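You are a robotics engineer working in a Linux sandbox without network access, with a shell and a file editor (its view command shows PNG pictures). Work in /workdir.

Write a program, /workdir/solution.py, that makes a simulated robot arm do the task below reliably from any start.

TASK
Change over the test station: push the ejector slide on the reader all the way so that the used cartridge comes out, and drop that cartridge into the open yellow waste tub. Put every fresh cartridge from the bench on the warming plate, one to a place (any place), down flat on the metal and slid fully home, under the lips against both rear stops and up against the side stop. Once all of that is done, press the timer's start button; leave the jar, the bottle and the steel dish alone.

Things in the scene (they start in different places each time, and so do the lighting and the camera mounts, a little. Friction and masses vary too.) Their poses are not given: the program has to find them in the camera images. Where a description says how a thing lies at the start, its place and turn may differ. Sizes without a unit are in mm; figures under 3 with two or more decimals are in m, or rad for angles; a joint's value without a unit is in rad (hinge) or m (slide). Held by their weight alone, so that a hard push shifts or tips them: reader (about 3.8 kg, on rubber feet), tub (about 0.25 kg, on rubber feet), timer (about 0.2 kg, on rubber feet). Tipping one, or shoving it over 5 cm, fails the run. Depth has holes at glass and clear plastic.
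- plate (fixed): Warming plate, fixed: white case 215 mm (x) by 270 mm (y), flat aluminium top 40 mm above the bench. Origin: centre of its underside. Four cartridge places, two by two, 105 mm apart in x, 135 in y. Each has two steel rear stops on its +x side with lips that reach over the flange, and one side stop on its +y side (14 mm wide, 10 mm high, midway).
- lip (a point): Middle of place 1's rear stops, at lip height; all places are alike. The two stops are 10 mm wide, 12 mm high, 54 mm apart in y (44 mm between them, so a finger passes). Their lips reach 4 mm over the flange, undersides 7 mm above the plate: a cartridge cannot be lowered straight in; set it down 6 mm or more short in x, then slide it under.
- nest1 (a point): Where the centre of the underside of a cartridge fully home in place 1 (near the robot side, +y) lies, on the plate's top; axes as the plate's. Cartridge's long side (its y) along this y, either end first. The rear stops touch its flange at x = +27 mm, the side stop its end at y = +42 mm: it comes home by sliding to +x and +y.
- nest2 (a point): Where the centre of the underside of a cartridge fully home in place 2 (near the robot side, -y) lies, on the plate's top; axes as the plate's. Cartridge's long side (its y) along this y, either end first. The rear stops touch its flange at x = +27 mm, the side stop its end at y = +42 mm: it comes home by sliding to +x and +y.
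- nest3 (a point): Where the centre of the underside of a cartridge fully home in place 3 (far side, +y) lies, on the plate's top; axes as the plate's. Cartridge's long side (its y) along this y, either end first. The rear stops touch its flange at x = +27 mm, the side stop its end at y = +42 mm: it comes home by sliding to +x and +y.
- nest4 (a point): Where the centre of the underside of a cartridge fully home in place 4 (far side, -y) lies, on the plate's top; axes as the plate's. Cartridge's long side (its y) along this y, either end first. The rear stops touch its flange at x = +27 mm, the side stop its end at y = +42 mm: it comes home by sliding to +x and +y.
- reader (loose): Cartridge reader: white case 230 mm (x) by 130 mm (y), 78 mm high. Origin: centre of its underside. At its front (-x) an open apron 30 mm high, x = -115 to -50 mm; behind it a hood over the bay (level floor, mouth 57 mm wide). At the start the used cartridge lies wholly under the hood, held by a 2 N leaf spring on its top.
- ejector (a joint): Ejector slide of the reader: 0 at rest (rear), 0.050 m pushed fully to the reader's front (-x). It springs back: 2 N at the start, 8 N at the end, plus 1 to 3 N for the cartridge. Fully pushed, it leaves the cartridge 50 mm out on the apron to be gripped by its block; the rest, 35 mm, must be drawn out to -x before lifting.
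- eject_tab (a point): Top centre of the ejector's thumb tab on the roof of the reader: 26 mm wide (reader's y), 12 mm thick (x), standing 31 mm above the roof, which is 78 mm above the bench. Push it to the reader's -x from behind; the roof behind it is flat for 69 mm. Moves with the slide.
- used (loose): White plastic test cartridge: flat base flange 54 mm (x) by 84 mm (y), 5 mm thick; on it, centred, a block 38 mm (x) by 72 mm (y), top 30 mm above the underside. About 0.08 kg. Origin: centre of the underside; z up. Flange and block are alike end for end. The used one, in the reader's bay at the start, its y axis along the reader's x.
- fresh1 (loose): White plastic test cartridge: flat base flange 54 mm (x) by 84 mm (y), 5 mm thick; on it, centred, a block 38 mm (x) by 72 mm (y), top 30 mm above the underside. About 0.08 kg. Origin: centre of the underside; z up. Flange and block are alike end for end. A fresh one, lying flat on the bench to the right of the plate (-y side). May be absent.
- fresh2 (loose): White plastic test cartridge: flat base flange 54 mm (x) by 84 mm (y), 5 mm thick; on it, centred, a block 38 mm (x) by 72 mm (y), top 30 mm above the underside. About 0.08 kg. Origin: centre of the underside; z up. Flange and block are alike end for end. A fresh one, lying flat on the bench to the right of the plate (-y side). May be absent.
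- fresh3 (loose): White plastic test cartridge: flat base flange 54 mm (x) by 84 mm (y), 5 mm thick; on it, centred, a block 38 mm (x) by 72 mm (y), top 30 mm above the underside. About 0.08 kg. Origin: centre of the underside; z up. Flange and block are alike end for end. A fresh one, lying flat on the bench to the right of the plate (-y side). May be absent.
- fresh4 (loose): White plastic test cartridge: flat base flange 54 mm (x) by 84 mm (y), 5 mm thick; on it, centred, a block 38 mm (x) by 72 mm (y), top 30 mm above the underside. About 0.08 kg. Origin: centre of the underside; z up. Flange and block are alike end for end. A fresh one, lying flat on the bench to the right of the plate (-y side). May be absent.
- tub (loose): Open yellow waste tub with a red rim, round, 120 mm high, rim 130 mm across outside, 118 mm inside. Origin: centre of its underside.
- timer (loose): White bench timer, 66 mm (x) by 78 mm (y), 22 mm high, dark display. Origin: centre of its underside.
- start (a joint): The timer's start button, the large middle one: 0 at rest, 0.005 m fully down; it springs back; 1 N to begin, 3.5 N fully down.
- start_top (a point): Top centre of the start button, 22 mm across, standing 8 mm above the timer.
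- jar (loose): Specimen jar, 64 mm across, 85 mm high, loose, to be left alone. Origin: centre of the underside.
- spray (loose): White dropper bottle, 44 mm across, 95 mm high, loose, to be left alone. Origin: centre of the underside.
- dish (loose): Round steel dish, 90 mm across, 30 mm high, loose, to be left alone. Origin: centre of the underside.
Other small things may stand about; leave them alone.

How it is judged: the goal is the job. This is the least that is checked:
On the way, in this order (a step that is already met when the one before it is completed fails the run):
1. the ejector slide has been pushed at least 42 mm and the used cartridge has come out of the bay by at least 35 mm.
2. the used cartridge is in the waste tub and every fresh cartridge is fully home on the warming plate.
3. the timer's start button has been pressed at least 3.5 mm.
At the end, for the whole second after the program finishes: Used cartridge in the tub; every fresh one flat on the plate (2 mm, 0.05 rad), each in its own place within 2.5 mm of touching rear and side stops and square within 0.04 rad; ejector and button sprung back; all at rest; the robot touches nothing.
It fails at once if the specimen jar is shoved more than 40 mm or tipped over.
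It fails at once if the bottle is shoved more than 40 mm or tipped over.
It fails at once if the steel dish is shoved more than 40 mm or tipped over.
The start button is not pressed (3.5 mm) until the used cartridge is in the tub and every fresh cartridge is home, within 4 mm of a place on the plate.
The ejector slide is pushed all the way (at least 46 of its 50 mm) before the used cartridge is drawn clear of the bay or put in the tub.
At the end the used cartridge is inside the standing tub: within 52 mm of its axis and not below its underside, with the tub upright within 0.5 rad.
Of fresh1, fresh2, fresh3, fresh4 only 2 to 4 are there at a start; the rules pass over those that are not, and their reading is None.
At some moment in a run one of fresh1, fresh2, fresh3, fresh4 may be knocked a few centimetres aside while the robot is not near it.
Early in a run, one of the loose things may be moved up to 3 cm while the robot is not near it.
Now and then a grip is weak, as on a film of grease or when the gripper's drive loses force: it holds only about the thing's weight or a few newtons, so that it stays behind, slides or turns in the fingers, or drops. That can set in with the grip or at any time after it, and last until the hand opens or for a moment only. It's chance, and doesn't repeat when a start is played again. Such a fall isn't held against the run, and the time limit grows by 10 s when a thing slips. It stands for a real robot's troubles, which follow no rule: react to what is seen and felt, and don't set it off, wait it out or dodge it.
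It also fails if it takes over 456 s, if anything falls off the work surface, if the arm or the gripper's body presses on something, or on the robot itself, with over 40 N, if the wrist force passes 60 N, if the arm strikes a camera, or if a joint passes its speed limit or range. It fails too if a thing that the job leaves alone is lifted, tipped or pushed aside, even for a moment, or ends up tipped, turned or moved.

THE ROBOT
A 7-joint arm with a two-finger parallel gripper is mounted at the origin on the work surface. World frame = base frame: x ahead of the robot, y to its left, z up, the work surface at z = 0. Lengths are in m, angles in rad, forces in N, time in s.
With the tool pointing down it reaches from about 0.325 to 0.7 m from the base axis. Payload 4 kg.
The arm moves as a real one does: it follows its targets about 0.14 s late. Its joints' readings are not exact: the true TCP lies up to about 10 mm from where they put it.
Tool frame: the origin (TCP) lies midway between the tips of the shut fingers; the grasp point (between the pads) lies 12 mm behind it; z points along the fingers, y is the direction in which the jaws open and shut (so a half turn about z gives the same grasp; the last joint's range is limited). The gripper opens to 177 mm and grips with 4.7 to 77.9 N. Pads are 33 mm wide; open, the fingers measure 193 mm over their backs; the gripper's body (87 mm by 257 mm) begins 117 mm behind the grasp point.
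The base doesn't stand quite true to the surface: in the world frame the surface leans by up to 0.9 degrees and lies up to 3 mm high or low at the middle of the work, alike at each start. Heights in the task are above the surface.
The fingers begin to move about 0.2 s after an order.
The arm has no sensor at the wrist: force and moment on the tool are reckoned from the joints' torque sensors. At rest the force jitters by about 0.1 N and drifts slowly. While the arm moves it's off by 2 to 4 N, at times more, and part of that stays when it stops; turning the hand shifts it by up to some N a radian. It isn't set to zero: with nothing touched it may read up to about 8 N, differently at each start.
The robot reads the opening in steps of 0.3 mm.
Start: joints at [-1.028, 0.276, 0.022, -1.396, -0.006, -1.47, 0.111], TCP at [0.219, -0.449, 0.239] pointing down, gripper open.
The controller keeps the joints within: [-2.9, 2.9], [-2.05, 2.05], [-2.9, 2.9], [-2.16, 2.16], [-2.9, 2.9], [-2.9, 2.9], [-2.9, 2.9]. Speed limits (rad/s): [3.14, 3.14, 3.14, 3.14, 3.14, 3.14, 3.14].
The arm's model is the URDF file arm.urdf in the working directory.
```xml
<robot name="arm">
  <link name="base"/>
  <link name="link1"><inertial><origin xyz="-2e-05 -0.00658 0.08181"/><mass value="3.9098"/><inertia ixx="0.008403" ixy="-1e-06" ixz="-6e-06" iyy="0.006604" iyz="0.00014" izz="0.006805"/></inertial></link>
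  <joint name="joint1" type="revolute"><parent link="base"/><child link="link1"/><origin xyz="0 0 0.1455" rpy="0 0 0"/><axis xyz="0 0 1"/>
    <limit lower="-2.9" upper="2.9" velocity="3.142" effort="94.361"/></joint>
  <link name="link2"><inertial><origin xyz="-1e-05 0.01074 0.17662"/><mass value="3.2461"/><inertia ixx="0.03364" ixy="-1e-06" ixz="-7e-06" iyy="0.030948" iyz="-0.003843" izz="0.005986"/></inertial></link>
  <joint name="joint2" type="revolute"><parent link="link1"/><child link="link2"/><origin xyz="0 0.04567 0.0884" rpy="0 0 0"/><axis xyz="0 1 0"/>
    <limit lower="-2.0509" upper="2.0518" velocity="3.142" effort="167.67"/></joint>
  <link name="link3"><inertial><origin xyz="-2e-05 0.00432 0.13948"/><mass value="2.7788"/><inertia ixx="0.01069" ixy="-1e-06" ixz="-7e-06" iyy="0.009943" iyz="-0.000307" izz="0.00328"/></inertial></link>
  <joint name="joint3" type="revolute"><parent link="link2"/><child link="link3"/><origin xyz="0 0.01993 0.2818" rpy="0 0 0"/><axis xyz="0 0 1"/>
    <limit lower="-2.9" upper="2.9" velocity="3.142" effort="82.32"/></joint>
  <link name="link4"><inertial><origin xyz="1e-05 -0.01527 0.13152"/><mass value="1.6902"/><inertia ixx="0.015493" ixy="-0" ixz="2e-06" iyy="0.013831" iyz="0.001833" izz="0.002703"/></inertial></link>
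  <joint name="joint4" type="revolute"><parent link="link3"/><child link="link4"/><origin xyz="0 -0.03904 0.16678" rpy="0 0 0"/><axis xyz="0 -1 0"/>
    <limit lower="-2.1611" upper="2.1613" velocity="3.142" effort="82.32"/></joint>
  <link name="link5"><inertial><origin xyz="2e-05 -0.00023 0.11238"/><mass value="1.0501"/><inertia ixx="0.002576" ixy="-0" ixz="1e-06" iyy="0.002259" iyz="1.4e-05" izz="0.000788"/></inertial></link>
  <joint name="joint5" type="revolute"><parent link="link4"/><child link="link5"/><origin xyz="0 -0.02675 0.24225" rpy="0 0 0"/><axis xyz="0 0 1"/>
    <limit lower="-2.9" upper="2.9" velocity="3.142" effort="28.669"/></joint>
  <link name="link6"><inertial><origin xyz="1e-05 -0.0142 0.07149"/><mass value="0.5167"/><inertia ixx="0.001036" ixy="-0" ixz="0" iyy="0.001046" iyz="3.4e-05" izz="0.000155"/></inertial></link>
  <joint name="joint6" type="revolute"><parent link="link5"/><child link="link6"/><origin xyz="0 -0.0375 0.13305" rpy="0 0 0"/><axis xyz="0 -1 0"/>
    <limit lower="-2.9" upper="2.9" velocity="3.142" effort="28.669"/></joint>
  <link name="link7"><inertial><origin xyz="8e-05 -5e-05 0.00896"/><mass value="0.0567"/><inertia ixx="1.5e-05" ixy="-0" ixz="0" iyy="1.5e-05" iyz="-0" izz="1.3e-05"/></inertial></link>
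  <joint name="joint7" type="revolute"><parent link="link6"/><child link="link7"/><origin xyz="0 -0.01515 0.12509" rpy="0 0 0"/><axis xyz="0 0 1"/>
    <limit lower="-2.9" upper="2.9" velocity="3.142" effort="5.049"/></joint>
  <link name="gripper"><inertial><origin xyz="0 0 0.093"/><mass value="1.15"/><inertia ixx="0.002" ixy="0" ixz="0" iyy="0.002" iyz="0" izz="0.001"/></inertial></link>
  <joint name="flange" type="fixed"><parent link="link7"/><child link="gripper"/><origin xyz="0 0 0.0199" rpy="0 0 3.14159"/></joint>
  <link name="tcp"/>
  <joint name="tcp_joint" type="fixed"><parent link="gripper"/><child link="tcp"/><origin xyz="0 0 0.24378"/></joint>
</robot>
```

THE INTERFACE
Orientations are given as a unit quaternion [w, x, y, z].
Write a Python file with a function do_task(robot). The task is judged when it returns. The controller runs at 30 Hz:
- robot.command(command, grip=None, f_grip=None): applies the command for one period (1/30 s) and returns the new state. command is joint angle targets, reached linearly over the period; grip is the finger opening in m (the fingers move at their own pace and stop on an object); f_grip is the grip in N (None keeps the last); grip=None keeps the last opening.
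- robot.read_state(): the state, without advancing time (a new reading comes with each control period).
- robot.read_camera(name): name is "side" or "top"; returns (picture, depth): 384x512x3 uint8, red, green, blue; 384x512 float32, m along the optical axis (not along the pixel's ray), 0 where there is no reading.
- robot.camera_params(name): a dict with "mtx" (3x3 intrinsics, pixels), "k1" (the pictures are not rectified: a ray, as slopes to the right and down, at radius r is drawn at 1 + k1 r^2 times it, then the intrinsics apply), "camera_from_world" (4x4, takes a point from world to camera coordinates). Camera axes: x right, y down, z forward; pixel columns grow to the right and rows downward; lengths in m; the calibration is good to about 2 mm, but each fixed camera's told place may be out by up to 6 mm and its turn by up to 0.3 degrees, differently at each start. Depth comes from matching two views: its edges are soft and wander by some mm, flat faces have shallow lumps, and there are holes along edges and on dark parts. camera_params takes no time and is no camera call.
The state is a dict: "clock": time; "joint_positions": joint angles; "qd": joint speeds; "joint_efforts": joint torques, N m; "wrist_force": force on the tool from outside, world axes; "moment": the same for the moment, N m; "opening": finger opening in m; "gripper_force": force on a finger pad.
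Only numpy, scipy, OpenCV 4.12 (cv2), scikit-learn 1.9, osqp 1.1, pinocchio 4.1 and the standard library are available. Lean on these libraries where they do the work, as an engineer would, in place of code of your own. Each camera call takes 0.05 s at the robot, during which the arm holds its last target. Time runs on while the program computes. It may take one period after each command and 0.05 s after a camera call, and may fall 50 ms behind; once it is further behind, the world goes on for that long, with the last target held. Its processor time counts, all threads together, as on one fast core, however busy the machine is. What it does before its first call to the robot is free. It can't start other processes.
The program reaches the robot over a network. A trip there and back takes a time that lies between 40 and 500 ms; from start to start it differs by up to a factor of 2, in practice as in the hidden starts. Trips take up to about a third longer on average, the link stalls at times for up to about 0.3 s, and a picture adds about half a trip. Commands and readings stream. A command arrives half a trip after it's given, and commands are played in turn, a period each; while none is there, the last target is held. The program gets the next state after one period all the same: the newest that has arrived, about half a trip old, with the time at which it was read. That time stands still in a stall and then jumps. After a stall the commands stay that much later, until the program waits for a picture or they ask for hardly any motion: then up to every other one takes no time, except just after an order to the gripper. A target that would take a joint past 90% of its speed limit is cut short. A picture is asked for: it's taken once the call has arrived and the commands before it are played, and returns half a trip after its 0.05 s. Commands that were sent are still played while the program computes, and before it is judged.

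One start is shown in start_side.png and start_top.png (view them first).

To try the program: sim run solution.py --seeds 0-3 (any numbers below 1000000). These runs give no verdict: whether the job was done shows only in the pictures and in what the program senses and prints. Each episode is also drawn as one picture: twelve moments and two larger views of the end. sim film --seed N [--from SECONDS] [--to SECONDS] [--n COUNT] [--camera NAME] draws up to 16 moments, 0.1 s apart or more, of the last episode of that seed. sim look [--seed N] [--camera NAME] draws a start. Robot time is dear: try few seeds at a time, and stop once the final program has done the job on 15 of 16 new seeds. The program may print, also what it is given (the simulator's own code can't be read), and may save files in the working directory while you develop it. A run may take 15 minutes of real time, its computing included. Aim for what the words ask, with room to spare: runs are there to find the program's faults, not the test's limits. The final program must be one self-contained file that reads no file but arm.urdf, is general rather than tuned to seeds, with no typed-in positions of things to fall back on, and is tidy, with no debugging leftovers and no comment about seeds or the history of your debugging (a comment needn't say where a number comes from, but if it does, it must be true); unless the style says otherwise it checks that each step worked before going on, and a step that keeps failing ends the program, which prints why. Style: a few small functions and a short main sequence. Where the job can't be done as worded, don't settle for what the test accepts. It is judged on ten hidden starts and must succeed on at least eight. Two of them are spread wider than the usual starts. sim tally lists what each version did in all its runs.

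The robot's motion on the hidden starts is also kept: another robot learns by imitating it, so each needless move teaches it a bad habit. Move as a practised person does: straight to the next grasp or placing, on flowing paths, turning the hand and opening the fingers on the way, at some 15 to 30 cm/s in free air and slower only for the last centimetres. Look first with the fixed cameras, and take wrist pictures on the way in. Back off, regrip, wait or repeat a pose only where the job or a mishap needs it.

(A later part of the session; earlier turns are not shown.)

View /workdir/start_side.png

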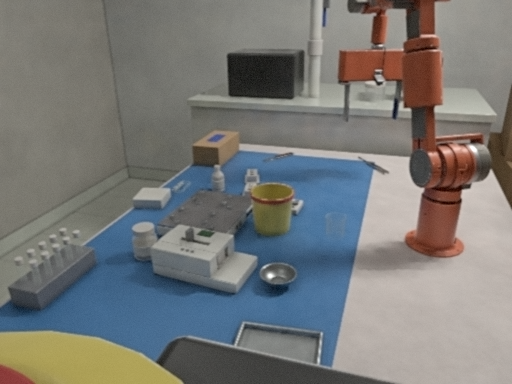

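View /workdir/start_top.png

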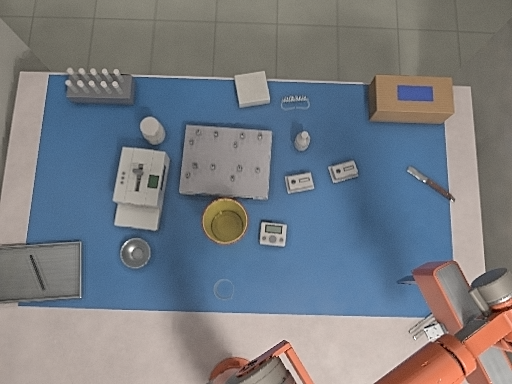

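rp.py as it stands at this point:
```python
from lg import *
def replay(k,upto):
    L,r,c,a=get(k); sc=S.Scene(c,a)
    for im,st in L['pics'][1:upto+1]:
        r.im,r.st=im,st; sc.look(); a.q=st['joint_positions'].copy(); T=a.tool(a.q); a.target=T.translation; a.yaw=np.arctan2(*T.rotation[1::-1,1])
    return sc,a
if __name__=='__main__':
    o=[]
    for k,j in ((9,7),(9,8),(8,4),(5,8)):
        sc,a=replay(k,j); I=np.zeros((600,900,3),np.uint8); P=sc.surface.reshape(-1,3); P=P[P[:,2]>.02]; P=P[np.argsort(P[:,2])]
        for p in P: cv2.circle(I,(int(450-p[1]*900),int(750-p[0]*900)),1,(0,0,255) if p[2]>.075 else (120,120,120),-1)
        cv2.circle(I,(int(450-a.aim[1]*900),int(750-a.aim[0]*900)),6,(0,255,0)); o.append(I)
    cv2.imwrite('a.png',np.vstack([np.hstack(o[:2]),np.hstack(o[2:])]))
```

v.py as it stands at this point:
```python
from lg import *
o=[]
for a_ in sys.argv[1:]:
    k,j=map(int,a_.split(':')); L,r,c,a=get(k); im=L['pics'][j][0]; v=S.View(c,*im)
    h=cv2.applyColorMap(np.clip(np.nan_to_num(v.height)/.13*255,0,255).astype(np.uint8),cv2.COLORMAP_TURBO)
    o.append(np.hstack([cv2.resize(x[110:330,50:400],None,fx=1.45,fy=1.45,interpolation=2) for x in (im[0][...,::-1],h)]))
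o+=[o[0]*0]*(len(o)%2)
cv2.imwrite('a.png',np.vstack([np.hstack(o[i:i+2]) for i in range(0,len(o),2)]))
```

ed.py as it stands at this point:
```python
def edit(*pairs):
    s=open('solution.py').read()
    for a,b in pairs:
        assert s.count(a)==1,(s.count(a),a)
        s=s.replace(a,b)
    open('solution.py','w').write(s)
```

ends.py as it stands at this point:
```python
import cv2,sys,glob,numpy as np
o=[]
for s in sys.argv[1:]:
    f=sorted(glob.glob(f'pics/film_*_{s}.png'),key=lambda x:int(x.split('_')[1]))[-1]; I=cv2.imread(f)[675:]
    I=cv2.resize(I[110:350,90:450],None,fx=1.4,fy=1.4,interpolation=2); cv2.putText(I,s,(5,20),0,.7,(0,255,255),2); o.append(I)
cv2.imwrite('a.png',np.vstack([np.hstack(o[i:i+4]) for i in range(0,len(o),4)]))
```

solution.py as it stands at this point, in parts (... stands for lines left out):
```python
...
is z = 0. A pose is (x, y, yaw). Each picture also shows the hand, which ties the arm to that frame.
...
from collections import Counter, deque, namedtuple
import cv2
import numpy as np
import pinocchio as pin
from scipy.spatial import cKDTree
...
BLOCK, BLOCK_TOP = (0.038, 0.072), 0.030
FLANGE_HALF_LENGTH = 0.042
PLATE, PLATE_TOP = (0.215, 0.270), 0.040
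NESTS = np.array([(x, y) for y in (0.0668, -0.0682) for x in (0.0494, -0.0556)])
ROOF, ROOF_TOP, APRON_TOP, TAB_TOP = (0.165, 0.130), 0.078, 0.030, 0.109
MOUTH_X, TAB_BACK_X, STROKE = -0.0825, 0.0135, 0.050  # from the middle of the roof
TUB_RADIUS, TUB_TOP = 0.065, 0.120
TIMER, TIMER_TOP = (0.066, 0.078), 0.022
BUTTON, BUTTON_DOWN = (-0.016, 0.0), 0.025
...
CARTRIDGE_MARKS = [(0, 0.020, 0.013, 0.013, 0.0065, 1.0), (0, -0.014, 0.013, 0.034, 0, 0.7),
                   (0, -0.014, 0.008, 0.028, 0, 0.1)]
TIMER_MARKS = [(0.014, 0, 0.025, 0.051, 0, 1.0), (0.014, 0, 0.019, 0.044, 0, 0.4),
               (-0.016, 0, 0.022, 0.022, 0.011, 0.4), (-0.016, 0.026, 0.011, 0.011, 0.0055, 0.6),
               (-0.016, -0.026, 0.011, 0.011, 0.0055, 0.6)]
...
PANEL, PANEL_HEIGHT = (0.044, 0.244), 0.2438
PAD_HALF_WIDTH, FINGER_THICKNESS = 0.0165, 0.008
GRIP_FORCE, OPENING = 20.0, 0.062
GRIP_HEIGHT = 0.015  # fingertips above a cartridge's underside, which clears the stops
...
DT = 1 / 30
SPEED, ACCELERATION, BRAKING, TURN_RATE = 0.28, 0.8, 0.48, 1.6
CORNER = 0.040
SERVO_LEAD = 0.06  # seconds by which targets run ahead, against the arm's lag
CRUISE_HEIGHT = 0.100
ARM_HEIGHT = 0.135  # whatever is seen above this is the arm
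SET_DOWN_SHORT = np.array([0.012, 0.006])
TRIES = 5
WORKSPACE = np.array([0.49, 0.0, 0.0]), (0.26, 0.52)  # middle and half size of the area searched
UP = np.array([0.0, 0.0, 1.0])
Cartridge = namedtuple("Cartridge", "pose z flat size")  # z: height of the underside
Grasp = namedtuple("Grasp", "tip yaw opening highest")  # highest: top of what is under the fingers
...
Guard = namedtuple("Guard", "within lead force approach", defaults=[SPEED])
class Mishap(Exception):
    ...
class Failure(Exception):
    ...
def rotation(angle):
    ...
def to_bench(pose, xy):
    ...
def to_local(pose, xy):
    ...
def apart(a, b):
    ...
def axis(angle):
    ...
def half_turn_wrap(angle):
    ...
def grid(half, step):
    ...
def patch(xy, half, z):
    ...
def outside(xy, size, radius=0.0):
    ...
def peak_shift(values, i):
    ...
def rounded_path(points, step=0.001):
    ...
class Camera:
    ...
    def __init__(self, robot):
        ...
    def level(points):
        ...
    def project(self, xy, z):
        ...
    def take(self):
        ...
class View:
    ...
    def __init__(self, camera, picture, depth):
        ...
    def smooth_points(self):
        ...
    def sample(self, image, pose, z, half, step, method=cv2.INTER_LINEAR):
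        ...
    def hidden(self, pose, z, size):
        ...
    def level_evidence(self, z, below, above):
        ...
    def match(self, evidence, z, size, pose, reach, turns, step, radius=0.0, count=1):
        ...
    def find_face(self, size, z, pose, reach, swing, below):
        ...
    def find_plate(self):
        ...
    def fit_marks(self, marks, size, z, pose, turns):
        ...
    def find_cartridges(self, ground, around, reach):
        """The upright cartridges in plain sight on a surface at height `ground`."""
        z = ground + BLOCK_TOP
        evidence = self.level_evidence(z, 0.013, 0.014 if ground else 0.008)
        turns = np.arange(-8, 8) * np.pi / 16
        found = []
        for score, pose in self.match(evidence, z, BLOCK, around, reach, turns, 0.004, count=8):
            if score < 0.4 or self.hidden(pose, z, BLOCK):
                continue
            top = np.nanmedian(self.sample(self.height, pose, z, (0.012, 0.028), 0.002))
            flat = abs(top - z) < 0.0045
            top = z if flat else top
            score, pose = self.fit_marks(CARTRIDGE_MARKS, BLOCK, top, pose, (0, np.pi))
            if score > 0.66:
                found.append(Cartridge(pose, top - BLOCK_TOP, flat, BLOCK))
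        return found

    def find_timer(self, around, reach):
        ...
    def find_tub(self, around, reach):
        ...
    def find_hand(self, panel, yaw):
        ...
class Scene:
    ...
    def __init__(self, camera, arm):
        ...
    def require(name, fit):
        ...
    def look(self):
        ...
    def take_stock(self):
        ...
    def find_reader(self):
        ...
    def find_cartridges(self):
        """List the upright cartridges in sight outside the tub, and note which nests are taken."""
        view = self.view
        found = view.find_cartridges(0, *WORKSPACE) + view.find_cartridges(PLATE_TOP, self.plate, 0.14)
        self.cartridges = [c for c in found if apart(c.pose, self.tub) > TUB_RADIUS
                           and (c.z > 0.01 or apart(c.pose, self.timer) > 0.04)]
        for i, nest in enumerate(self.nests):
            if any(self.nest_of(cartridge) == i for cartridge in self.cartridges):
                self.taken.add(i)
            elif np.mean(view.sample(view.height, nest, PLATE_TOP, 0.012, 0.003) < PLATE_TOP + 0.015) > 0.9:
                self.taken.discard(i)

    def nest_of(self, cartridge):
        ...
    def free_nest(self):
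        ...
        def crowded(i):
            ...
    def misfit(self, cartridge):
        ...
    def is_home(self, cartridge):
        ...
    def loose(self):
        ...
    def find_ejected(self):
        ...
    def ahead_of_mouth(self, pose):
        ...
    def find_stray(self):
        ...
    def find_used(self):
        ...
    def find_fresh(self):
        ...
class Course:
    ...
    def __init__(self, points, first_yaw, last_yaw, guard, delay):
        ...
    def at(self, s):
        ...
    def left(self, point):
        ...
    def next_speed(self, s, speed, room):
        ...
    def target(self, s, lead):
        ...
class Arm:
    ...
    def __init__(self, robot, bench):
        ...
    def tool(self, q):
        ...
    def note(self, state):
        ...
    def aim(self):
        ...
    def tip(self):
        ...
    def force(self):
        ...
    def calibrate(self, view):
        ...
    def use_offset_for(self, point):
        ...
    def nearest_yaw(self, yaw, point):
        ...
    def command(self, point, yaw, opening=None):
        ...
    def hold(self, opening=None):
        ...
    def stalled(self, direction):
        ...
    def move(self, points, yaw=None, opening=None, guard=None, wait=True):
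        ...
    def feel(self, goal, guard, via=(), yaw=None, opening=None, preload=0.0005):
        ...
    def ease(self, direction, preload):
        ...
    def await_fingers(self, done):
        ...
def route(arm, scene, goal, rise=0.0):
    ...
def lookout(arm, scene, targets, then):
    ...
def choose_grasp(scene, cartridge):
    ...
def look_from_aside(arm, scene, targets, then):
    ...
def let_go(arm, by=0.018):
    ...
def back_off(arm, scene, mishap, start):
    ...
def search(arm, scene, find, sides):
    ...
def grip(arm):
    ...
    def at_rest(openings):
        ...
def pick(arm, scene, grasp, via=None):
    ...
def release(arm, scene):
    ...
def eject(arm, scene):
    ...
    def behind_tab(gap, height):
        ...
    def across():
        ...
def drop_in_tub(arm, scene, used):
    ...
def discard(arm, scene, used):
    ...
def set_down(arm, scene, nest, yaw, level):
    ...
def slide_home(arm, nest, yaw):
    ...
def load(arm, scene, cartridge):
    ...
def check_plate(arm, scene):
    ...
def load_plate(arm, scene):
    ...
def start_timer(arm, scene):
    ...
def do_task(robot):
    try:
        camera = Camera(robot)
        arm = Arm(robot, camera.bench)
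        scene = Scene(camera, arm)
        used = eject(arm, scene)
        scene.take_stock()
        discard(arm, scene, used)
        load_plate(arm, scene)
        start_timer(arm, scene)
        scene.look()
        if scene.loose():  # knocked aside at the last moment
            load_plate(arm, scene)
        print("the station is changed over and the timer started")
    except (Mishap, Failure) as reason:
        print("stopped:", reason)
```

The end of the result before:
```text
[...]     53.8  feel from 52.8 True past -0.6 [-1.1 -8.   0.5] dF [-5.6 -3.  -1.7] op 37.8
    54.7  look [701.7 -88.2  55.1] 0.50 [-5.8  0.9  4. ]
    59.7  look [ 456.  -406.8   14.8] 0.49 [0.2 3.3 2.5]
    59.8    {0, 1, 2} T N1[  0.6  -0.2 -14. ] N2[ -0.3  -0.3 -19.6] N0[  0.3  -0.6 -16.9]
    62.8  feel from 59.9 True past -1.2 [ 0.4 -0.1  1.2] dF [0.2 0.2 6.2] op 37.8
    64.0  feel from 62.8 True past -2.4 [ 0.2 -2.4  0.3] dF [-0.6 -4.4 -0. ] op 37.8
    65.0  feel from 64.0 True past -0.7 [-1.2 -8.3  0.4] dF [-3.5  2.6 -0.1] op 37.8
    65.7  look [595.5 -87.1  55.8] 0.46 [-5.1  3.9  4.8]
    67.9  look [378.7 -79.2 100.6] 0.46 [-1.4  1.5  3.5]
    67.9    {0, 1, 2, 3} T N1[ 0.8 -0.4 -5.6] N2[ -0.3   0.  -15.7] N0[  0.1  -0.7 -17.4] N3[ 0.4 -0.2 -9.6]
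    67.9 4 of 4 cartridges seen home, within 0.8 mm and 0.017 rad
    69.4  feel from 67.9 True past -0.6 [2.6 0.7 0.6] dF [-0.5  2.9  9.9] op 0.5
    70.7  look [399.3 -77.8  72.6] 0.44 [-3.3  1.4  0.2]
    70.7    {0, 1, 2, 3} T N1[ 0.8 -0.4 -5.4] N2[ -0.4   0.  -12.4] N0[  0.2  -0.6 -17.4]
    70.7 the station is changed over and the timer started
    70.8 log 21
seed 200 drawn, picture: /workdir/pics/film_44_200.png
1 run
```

```bash
cd /workdir && cat > t10.py <<'E'
from rp import *
np.set_printoptions(precision=3)
for j in (1,2,3,4,5):
    sc,a=replay(21,j); v=sc.view
    for c in sc.cartridges: print(j,c.pose,round(c.z,4),c.flat,S.to_local(sc.plate,c.pose[:2]),round(v.fit_marks(S.CARTRIDGE_MARKS,S.BLOCK,c.z+.03,c.pose,(0,np.pi))[0],2))
E
python t10.py; python v.py 21:4 21:3
```

View /workdir/a.png

```text
1 [ 0.592 -0.382  0.236] 0.0 True [-0.042 -0.364] 0.95
1 [ 0.454 -0.407  0.127] 0.0 True [-0.178 -0.397] 0.93
1 [ 0.564 -0.242  0.465] 0.0 True [-0.078 -0.226] 0.93
1 [ 0.46  -0.311 -0.251] 0.0 True [-0.178 -0.301] 0.95
2 [ 0.592 -0.382  0.237] 0.0 True [-0.042 -0.364] 0.95
2 [ 0.454 -0.407  0.128] 0.0 True [-0.178 -0.397] 0.94
2 [ 0.564 -0.242  0.465] 0.0 True [-0.078 -0.226] 0.93
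2 [ 0.46  -0.311 -0.251] 0.0 True [-0.178 -0.301] 0.95
3 [ 0.592 -0.382  0.236] 0.0 True [-0.042 -0.364] 0.95
3 [ 0.454 -0.407  0.128] 0.0 True [-0.178 -0.397] 0.93
3 [ 0.564 -0.242  0.466] 0.0 True [-0.078 -0.226] 0.93
3 [ 0.46  -0.311 -0.251] 0.0 True [-0.178 -0.301] 0.95
4 [ 0.454 -0.407  0.128] 0.0 True [-0.178 -0.397] 0.93
4 [ 0.592 -0.382  0.239] 0.0 True [-0.042 -0.364] 0.95
4 [ 0.564 -0.242  0.466] 0.0 True [-0.078 -0.226] 0.93
4 [ 0.46  -0.311 -0.25 ] 0.0 True [-0.178 -0.301] 0.94
4 [0.734 0.088 1.618] 0.0085 False [0.072 0.113] 0.68
5 [ 0.592 -0.382  0.236] 0.0 True [-0.041 -0.364] 0.95
5 [ 0.454 -0.407  0.128] 0.0 True [-0.178 -0.397] 0.93
5 [ 0.564 -0.242  0.466] 0.0 True [-0.078 -0.226] 0.93
5 [ 0.46  -0.311 -0.251] 0.0 True [-0.178 -0.301] 0.95
```

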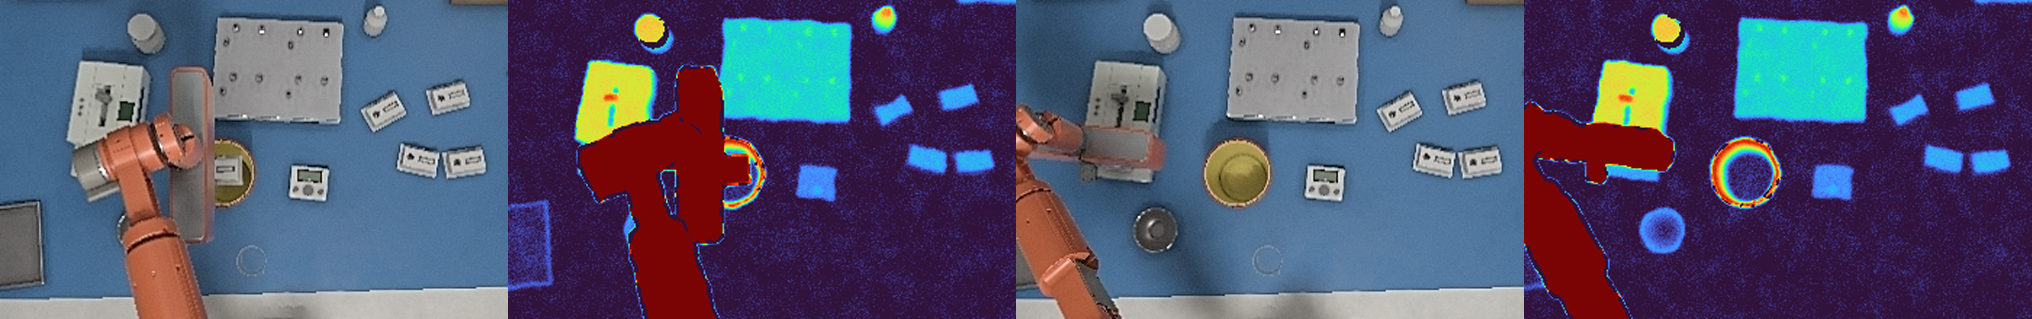

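```bash
cd /workdir && cat > t11.py <<'E'
from rp import *
np.set_printoptions(precision=3)
rows=[];th=[]
for k in range(1,22):
    try: L,r,c,a=get(k); sc=S.Scene(c,a)
    except Exception as e: print(k,e); continue
    for j,(im,st) in enumerate(L['pics']):
        v=S.View(c,*im)
        for ground,around,reach in ((0,*S.WORKSPACE),(.04,sc.plate,.14)):
            z=ground+.03; ev=v.level_evidence(z,.013,.014 if ground else .008)
            for s0,p in v.match(ev,z,S.BLOCK,around,reach,np.arange(-8,8)*np.pi/16,.004,count=8):
                if s0<.4 or v.hidden(p,z,S.BLOCK): continue
                top=np.nanmedian(v.sample(v.height,p,z,(.012,.028),.002)); flat=abs(top-z)<.0045; top=z if flat else top
                s,p=v.fit_marks(S.CARTRIDGE_MARKS,S.BLOCK,top,p,(0,np.pi))
                rows.append((s,s0,k,j,ground,top,S.outside(S.to_local(sc.plate,p[:2]),S.PLATE)))
                if .58<s<.87:
                    I=np.clip(v.sample(v.green,p,top,(.04,.055),.0008,2),0,255).astype(np.uint8); th.append((s,I,rows[-1]))
rows=np.array(rows); print(np.histogram(rows[:,0],np.arange(.4,1.01,.03)))
th.sort(key=lambda t:-t[0]); o=[]
for s,I,rw in th[:60]:
    print(np.array(rw)); cv2.putText(I,'%.2f %d:%d'%(s,rw[2],rw[3]),(2,12),0,.45,255,1); o.append(I)
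o+=[o[0]*0]*(-len(o)%10)
cv2.imwrite('a.png',np.vstack([np.hstack(o[i:i+10]) for i in range(0,len(o),10)]))
E
python t11.py
```

View /workdir/a.png

```text
(array([  1,   3,   3,   6,  10,  11,  14,  34,  50,  54,  23,   1,   1,   3,  14,  19,  15,  99, 454, 128]), array([0.4 , 0.43, 0.46, 0.49, 0.52, 0.55, 0.58, 0.61, 0.64, 0.67, 0.7 , 0.73, 0.76, 0.79, 0.82, 0.85, 0.88, 0.91, 0.94, 0.97, 1.  ]))
[ 0.865  0.904 20.    14.     0.04   0.07  -0.052]
[ 0.865  0.907 20.    14.     0.04   0.07  -0.058]
[ 0.863  0.646 21.     6.     0.     0.036  0.123]
[ 0.863  0.774 18.    13.     0.     0.036  0.08 ]
[ 0.861  0.773 18.    14.     0.     0.035  0.08 ]
[ 0.859  0.886 20.    20.     0.04   0.07  -0.059]
[0.857 0.684 5.    5.    0.    0.035 0.112]
[ 0.857  0.902 20.    19.     0.04   0.07  -0.059]
[ 0.857  0.856 20.    13.     0.04   0.07  -0.059]
[ 0.856  0.723  6.    15.     0.     0.035  0.084]
[ 0.854  0.624  6.    11.     0.     0.036  0.084]
[ 0.853  0.815 21.    14.     0.04   0.07  -0.052]
[ 0.85   0.638 15.    11.     0.     0.036  0.092]
[ 0.85   0.642 21.    12.     0.     0.036  0.123]
[ 0.849  0.871 20.    16.     0.04   0.07  -0.059]
[ 0.849  0.691 21.    10.     0.     0.036  0.123]
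[ 0.848  0.654  5.    11.     0.     0.036  0.112]
[0.845 0.727 5.    9.    0.    0.035 0.112]
[ 0.845  0.569 15.     9.     0.     0.037  0.093]
[ 0.844  0.629 15.    14.     0.     0.037  0.092]
[ 0.836  0.891 20.     7.     0.     0.03   0.284]
[ 0.836  0.68   6.    13.     0.     0.036  0.084]
[0.83  0.724 6.    7.    0.    0.035 0.083]
[0.829 0.695 4.    7.    0.    0.036 0.1  ]
[0.827 0.71  6.    9.    0.    0.035 0.083]
[ 0.825  0.611 21.     5.     0.     0.037  0.123]
[ 0.824  0.717  6.    16.     0.     0.035  0.083]
[ 0.824  0.616 15.    10.     0.     0.037  0.092]
[ 0.816  0.577 15.    17.     0.     0.037  0.092]
[ 0.816  0.591 15.    16.     0.     0.037  0.092]
[ 0.81   0.614 15.     8.     0.     0.037  0.092]
[0.783 0.745 4.    5.    0.    0.035 0.1  ]
[ 0.731  0.607 20.    11.     0.     0.037  0.093]
[ 0.729  0.587 20.    14.     0.     0.023  0.141]
[ 0.728  0.533 20.     5.     0.     0.038  0.093]
[ 0.723  0.573 20.     9.     0.     0.037  0.093]
[0.721 0.738 2.    5.    0.    0.036 0.101]
[0.717 0.588 3.    7.    0.    0.024 0.081]
[ 0.714  0.444 20.    13.     0.     0.039  0.093]
[ 0.713  0.587  1.    11.     0.     0.024  0.081]
[ 0.711  0.616 20.     7.     0.     0.037  0.093]
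[ 0.71   0.653  3.    11.     0.     0.025  0.081]
[ 0.709  0.552 17.     8.     0.     0.023  0.118]
[ 0.706  0.562 20.    12.     0.     0.038  0.093]
[ 0.705  0.627  3.    15.     0.     0.024  0.081]
[0.704 0.564 3.    2.    0.    0.023 0.081]
[ 0.704  0.601  1.    14.     0.     0.024  0.081]
[ 0.704  0.57  17.     7.     0.     0.023  0.117]
[0.704 0.622 3.    8.    0.    0.024 0.081]
[ 0.702  0.619 17.     3.     0.     0.024  0.118]
[0.702 0.545 1.    7.    0.    0.024 0.081]
[0.702 0.613 8.    5.    0.    0.024 0.096]
[ 0.702  0.607  3.    14.     0.     0.024  0.081]
[ 0.701  0.635 17.     2.     0.     0.025  0.118]
[ 0.701  0.554 17.     0.     0.     0.023  0.118]
[ 0.7    0.59  19.    14.     0.     0.025  0.135]
[0.699 0.62  3.    6.    0.    0.024 0.081]
[0.699 0.621 1.    1.    0.    0.024 0.081]
[ 0.698  0.6    1.    15.     0.     0.023  0.081]
[0.698 0.628 1.    8.    0.    0.024 0.081]
```

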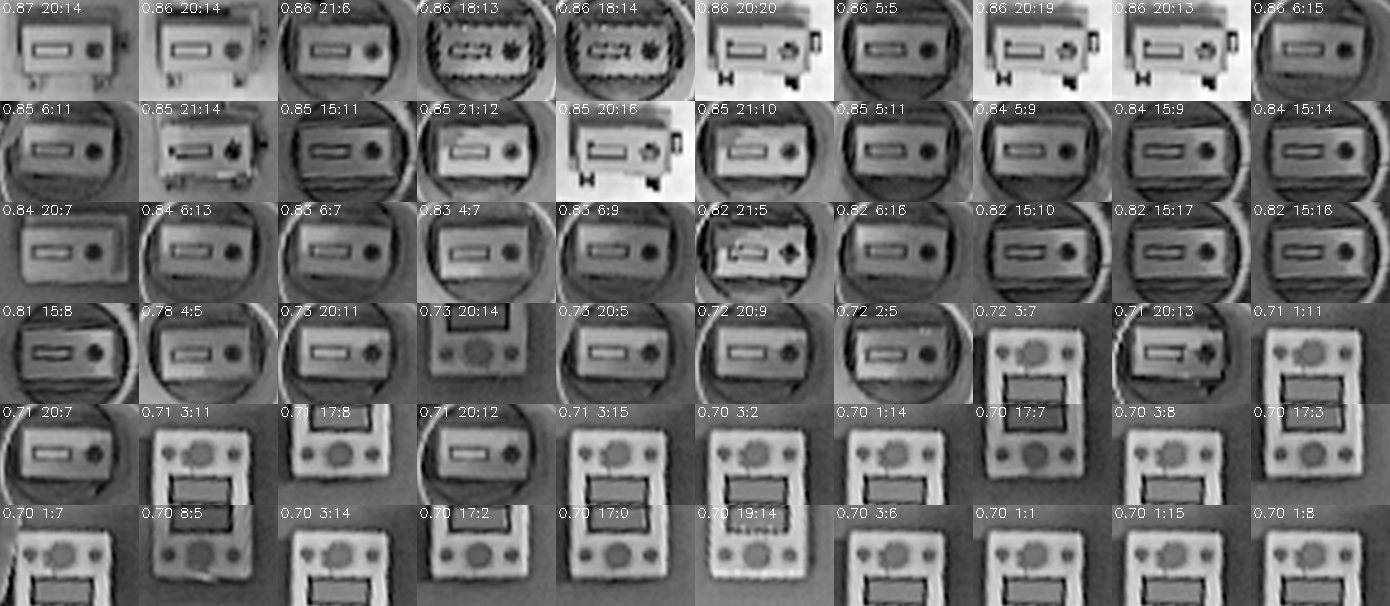

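```bash
cd /workdir && cat >> t11.py <<'E'
f=rows[(abs(rows[:,5]-rows[:,4]-.03)<1e-6)&(rows[:,0]<.83)]
print('flat');print(f[np.argsort(-f[:,0])][:12])
f=rows[(rows[:,5]>.0265)&(rows[:,0]<.7)]
print('other');print(f[np.argsort(-f[:,0])][:12])
E
python t11.py | sed -n '/^flat/,$p'
```

```text
flat
[[ 0.691  0.639  7.     2.     0.     0.03   0.113]
 [ 0.688  0.629 10.     5.     0.     0.03   0.113]
 [ 0.667  0.64  10.     2.     0.     0.03   0.11 ]
 [ 0.544  0.428 17.     2.     0.     0.03   0.136]
 [ 0.453  0.55  10.     2.     0.     0.03   0.218]
 [ 0.414  0.613 13.     9.     0.     0.03   0.232]
 [ 0.383  0.418 20.     2.     0.     0.03   0.236]
 [ 0.37   0.596  6.    10.     0.     0.03   0.298]
 [ 0.367  0.479 20.    12.     0.     0.03   0.255]
 [ 0.366  0.6    7.     0.     0.     0.03   0.23 ]
 [ 0.366  0.6   10.     0.     0.     0.03   0.23 ]
 [ 0.366  0.609  6.    16.     0.     0.03   0.299]]
other
[[ 0.691  0.639  7.     2.     0.     0.03   0.113]
 [ 0.688  0.629 10.     5.     0.     0.03   0.113]
 [ 0.669  0.408  9.     2.     0.     0.039 -0.021]
 [ 0.667  0.64  10.     2.     0.     0.03   0.11 ]
 [ 0.667  0.413 21.     4.     0.     0.039 -0.022]
 [ 0.665  0.599 16.     6.     0.     0.037  0.083]
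 [ 0.663  0.45  20.     5.     0.     0.038 -0.026]
 [ 0.646  0.402 17.     7.     0.     0.039 -0.021]
 [ 0.64   0.462 12.    20.     0.     0.038 -0.027]
 [ 0.632  0.469  8.     3.     0.     0.038 -0.025]
 [ 0.631  0.442  8.     1.     0.     0.038 -0.027]
 [ 0.63   0.442 12.     1.     0.     0.038 -0.027]]
```

```bash
cd /workdir && cat > t12.py <<'E'
from rp import *
np.set_printoptions(precision=3); o=[]
for k,j in ((7,2),(10,5),(10,2),(16,6)):
    sc,a=replay(k,j); v=sc.view
    for c in v.find_cartridges(0,*S.WORKSPACE):
        s=v.fit_marks(S.CARTRIDGE_MARKS,S.BLOCK,c.z+.03,c.pose,(0,np.pi))[0]
        if s<.75: print(k,j,c.pose,s,sc.timer,sc.tub); o.append(np.clip(v.sample(v.green,c.pose,.03,(.07,.07),.0005,2),0,255).astype(np.uint8))
cv2.imwrite('a.png',np.hstack(o))
E
python t12.py
```

View /workdir/a.png

```text
7 2 [ 0.419 -0.078  2.833] 0.689434102590717 [ 0.437 -0.078 -0.319] [0.401 0.15  0.   ]
10 5 [ 0.419 -0.078  2.839] 0.6890367143506891 [ 0.437 -0.078 -0.319] [0.401 0.15  0.   ]
10 2 [ 0.423 -0.068 -0.326] 0.6684492290097839 [ 0.437 -0.078 -0.319] [0.401 0.15  0.   ]
16 6 [ 0.413 -0.068  0.077] 0.6349438850250703 [0.411 0.087 0.125] [ 0.413 -0.072  0.   ]
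```

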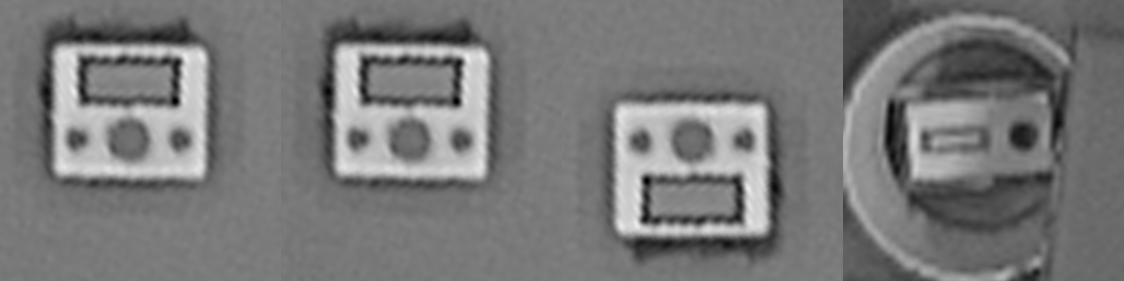

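```bash
cd /workdir && python - <<'E'
from ed import edit
edit(
('            if score > 0.66:','            if score > (0.7 if flat else 0.75):'),
('''        """List the upright cartridges in sight outside the tub, and note which nests are taken."""
        view = self.view
        found = view.find_cartridges(0, *WORKSPACE) + view.find_cartridges(PLATE_TOP, self.plate, 0.14)
        self.cartridges = [c for c in found if apart(c.pose, self.tub) > TUB_RADIUS
                           and (c.z > 0.01 or apart(c.pose, self.timer) > 0.04)]
''','''        """List the upright cartridges in sight on bench and plate, and note which nests are taken."""
        def on_open_bench(pose):
            return (apart(pose, self.tub) > TUB_RADIUS and apart(pose, self.timer) > 0.04
                    and outside(to_local(self.plate, pose[:2]), PLATE) > 0)

        view = self.view
        self.cartridges = [c for c in view.find_cartridges(0, *WORKSPACE) if on_open_bench(c.pose)]
        self.cartridges += [c for c in view.find_cartridges(PLATE_TOP, self.plate, 0.14)
                            if outside(to_local(self.plate, c.pose[:2]), PLATE) < 0.005]
'''))
E
python t10.py | cut -c1-60 | tail -9; awk 'length>112' solution.py; sim run solution.py --seeds 204-207 && python ends.py 204 205 206 207
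```

```text
3 [ 0.46  -0.311 -0.251] 0.0 True [-0.178 -0.301] 0.95
4 [ 0.454 -0.407  0.128] 0.0 True [-0.178 -0.397] 0.93
4 [ 0.592 -0.382  0.239] 0.0 True [-0.042 -0.364] 0.95
4 [ 0.564 -0.242  0.466] 0.0 True [-0.078 -0.226] 0.93
4 [ 0.46  -0.311 -0.25 ] 0.0 True [-0.178 -0.301] 0.94
5 [ 0.592 -0.382  0.236] 0.0 True [-0.041 -0.364] 0.95
5 [ 0.454 -0.407  0.128] 0.0 True [-0.178 -0.397] 0.93
5 [ 0.564 -0.242  0.466] 0.0 True [-0.078 -0.226] 0.93
5 [ 0.46  -0.311 -0.251] 0.0 True [-0.178 -0.301] 0.95
seed 204: ran (65.73 s, 0.92 s of it while the program computed)
  peaks (forces smoothed over 0.04 s; joint_speed as a share of its limit): {'wrist_N': 21.83, 'joint_speed': 0.44}
  printed:
    4 of 4 cartridges seen home, within 0.5 mm and 0.012 rad
    the station is changed over and the timer started
seed 205: ran (43.29 s, 0.5 s of it while the program computed)
  peaks (forces smoothed over 0.04 s; joint_speed as a share of its limit): {'wrist_N': 16.63, 'joint_speed': 0.45}
  printed:
    2 of 2 cartridges seen home, within 0.9 mm and 0.012 rad
    the station is changed over and the timer started
seed 206: ran (56.91 s, 0.6 s of it while the program computed)
  peaks (forces smoothed over 0.04 s; joint_speed as a share of its limit): {'wrist_N': 17.26, 'joint_speed': 0.69}
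  printed:
    4 of 4 cartridges seen home, within 1.0 mm and 0.017 rad
    the station is changed over and the timer started
seed 207: ran (60.61 s, 0.53 s of it while the program computed)
  peaks (forces smoothed over 0.04 s; joint_speed as a share of its limit): {'wrist_N': 16.64, 'joint_speed': 0.41}
  printed:
    3 of 3 cartridges seen home, within 1.1 mm and 0.011 rad
    3 of 3 cartridges seen home, within 1.1 mm and 0.010 rad
    the station is changed over and the timer started
seed 204 drawn, picture: /workdir/pics/film_48_204.png
seed 205 drawn, picture: /workdir/pics/film_48_205.png
seed 206 drawn, picture: /workdir/pics/film_48_206.png
seed 207 drawn, picture: /workdir/pics/film_48_207.png
4 run
```

```bash
cd /workdir && sim film --seed 207 --from 44 --to 60.6 --n 16 --camera top
```

View /workdir/pics/part_2_207.png

View /workdir/a.png

```text
picture: /workdir/pics/part_2_207.png
```

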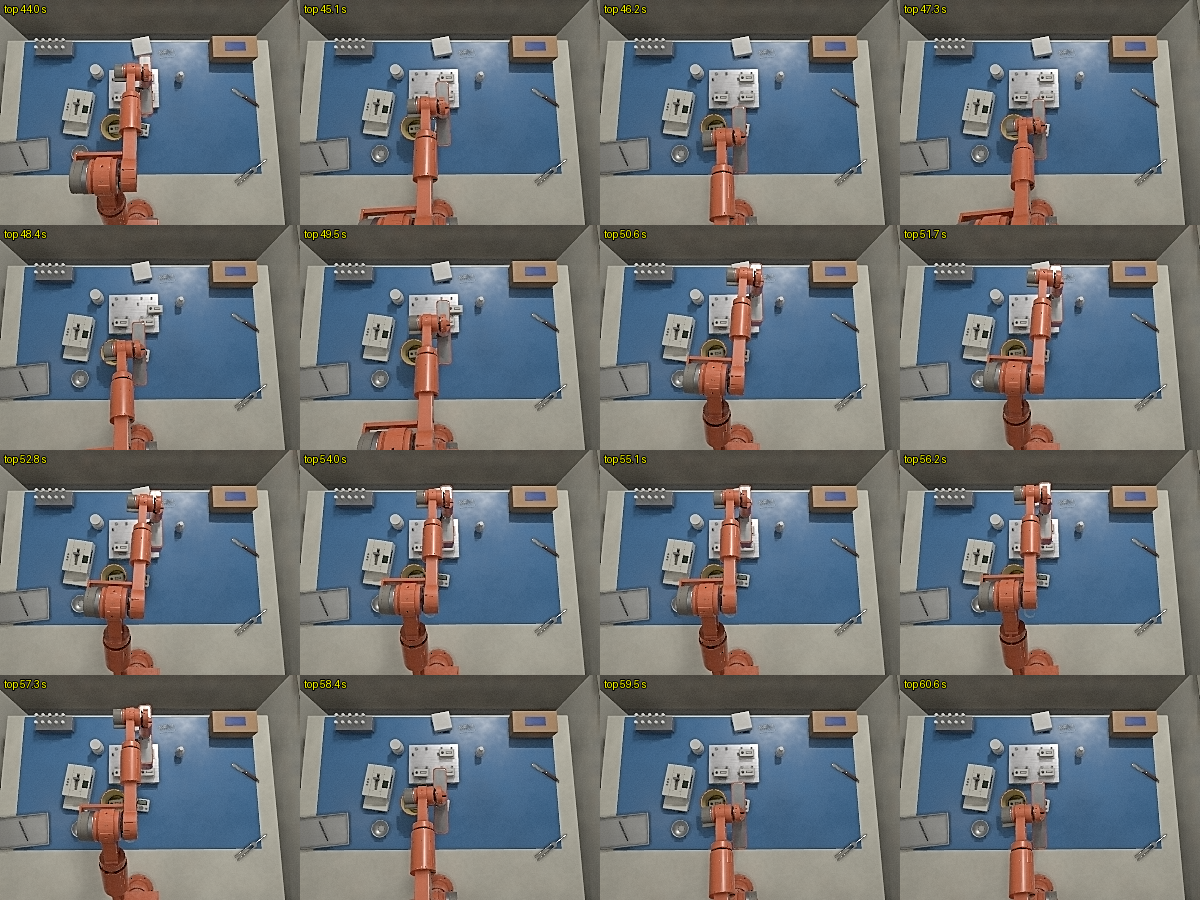

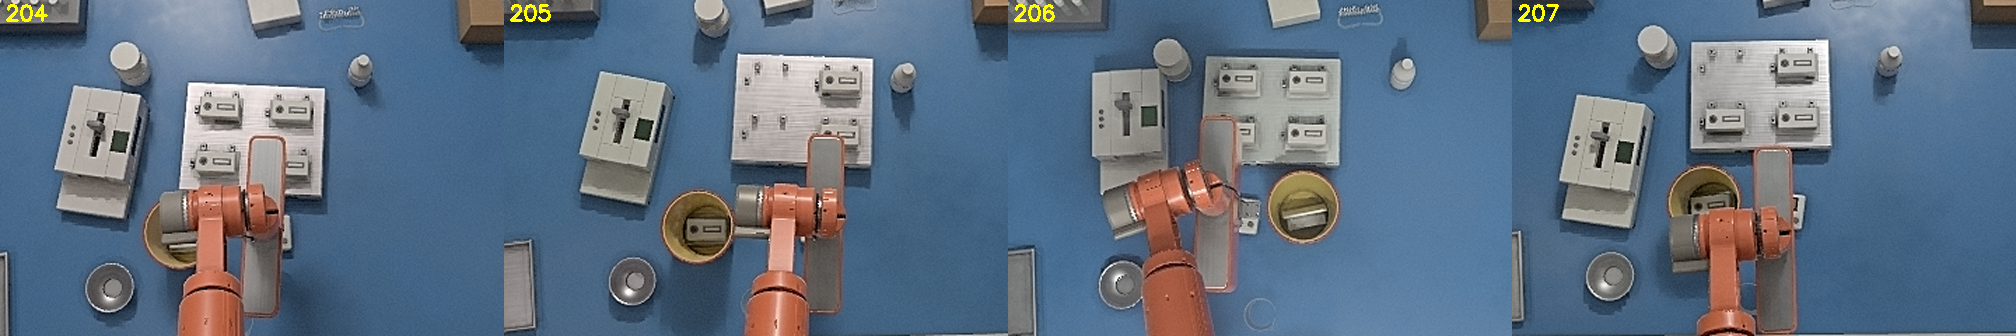

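```bash
cd /workdir && sim film --seed 207 --from 47.0 --to 48.5 --n 16 --camera side
```

View /workdir/pics/part_3_207.png

```text
picture: /workdir/pics/part_3_207.png
```

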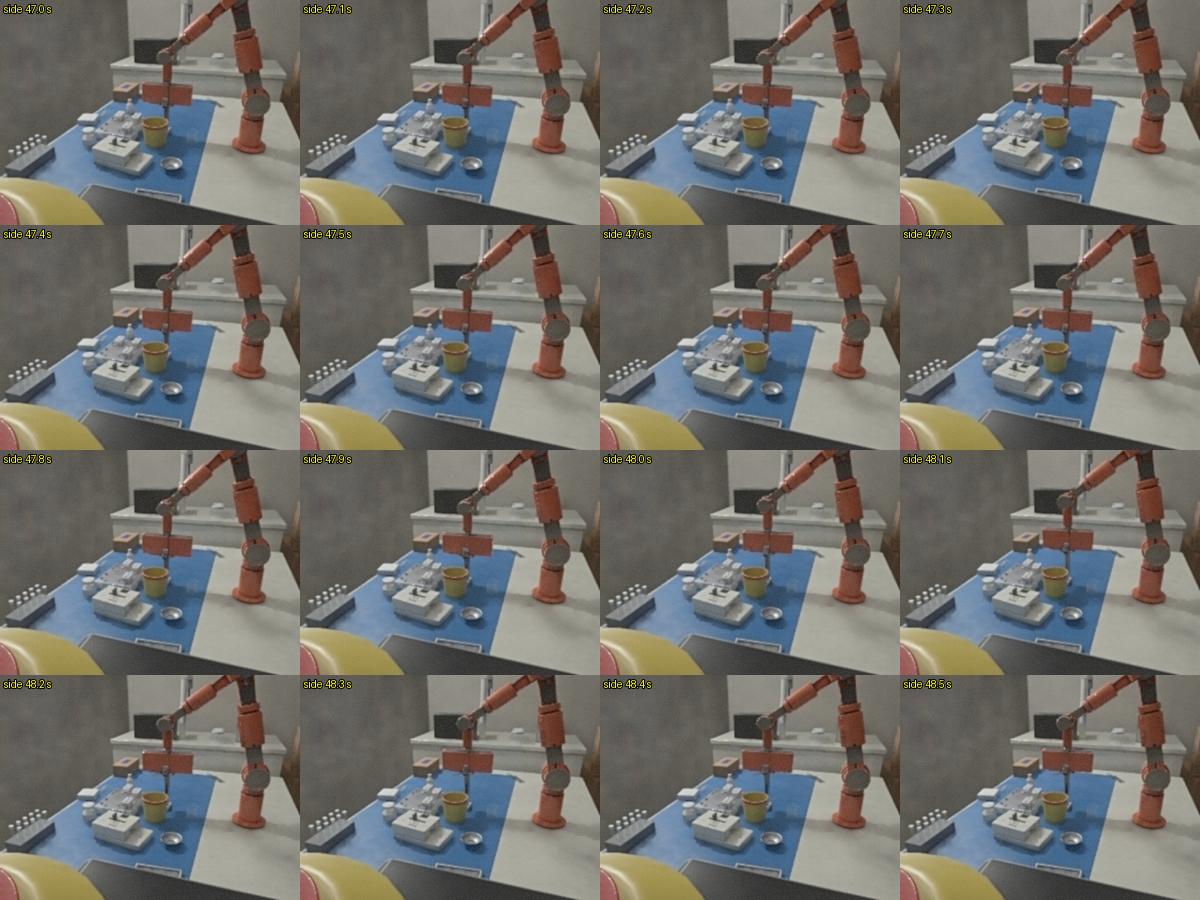

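```bash
cd /workdir && python - <<'E'
from ed import edit
edit(('''        if scene.loose():  # knocked aside at the last moment
''','''        if scene.loose():
            print("a cartridge was knocked aside about when the button was pressed")
'''))
E
sim run solution.py --seeds 208-211 | grep -v drawn; sim run solution.py --seeds 212-215 | grep -v drawn; python ends.py 208 209 210 211 212 213 214 215
```

View /workdir/a.png

```text
seed 208: ran (59.06 s, 0.37 s of it while the program computed)
  peaks (forces smoothed over 0.04 s; joint_speed as a share of its limit): {'wrist_N': 19.99, 'joint_speed': 0.65}
  printed:
    the cartridge did not touch down
    2 of 2 cartridges seen home, within 0.5 mm and 0.015 rad
    the station is changed over and the timer started
seed 209: ran (117.93 s, 2.52 s of it while the program computed)
  peaks (forces smoothed over 0.04 s; joint_speed as a share of its limit): {'wrist_N': 25.05, 'joint_speed': 0.33}
  printed:
    stopped: the fresh cartridges do not all go home
seed 210: ran (69.42 s, 0.65 s of it while the program computed)
  peaks (forces smoothed over 0.04 s; joint_speed as a share of its limit): {'wrist_N': 22.63, 'joint_speed': 0.44}
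  printed:
    the cartridge did not touch down
    4 of 4 cartridges seen home, within 0.9 mm and 0.016 rad
    the station is changed over and the timer started
seed 211: ran (50.99 s, 0.49 s of it while the program computed)
  peaks (forces smoothed over 0.04 s; joint_speed as a share of its limit): {'wrist_N': 18.83, 'joint_speed': 0.31}
  printed:
    3 of 3 cartridges seen home, within 1.2 mm and 0.021 rad
    the station is changed over and the timer started
4 run
seed 212: ran (38.4 s, 0.56 s of it while the program computed)
  peaks (forces smoothed over 0.04 s; joint_speed as a share of its limit): {'wrist_N': 14.26, 'joint_speed': 0.41}
  printed:
    2 of 2 cartridges seen home, within 0.5 mm and 0.016 rad
    the station is changed over and the timer started
seed 213: ran (71.52 s, 0.92 s of it while the program computed)
  peaks (forces smoothed over 0.04 s; joint_speed as a share of its limit): {'wrist_N': 21.19, 'joint_speed': 0.41}
  printed:
    the cartridge slipped from the fingers
    4 of 4 cartridges seen home, within 1.2 mm and 0.014 rad
    the station is changed over and the timer started
seed 214: ran (63.47 s, 0.56 s of it while the program computed)
  peaks (forces smoothed over 0.04 s; joint_speed as a share of its limit): {'wrist_N': 21.17, 'joint_speed': 0.4}
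  printed:
    the cartridge did not touch down
    3 of 3 cartridges seen home, within 0.5 mm and 0.006 rad
    the station is changed over and the timer started
seed 215: ran (57.86 s, 0.68 s of it while the program computed)
  peaks (forces smoothed over 0.04 s; joint_speed as a share of its limit): {'wrist_N': 17.95, 'joint_speed': 0.34}
  printed:
    4 of 4 cartridges seen home, within 1.1 mm and 0.012 rad
    the station is changed over and the timer started
4 run
```

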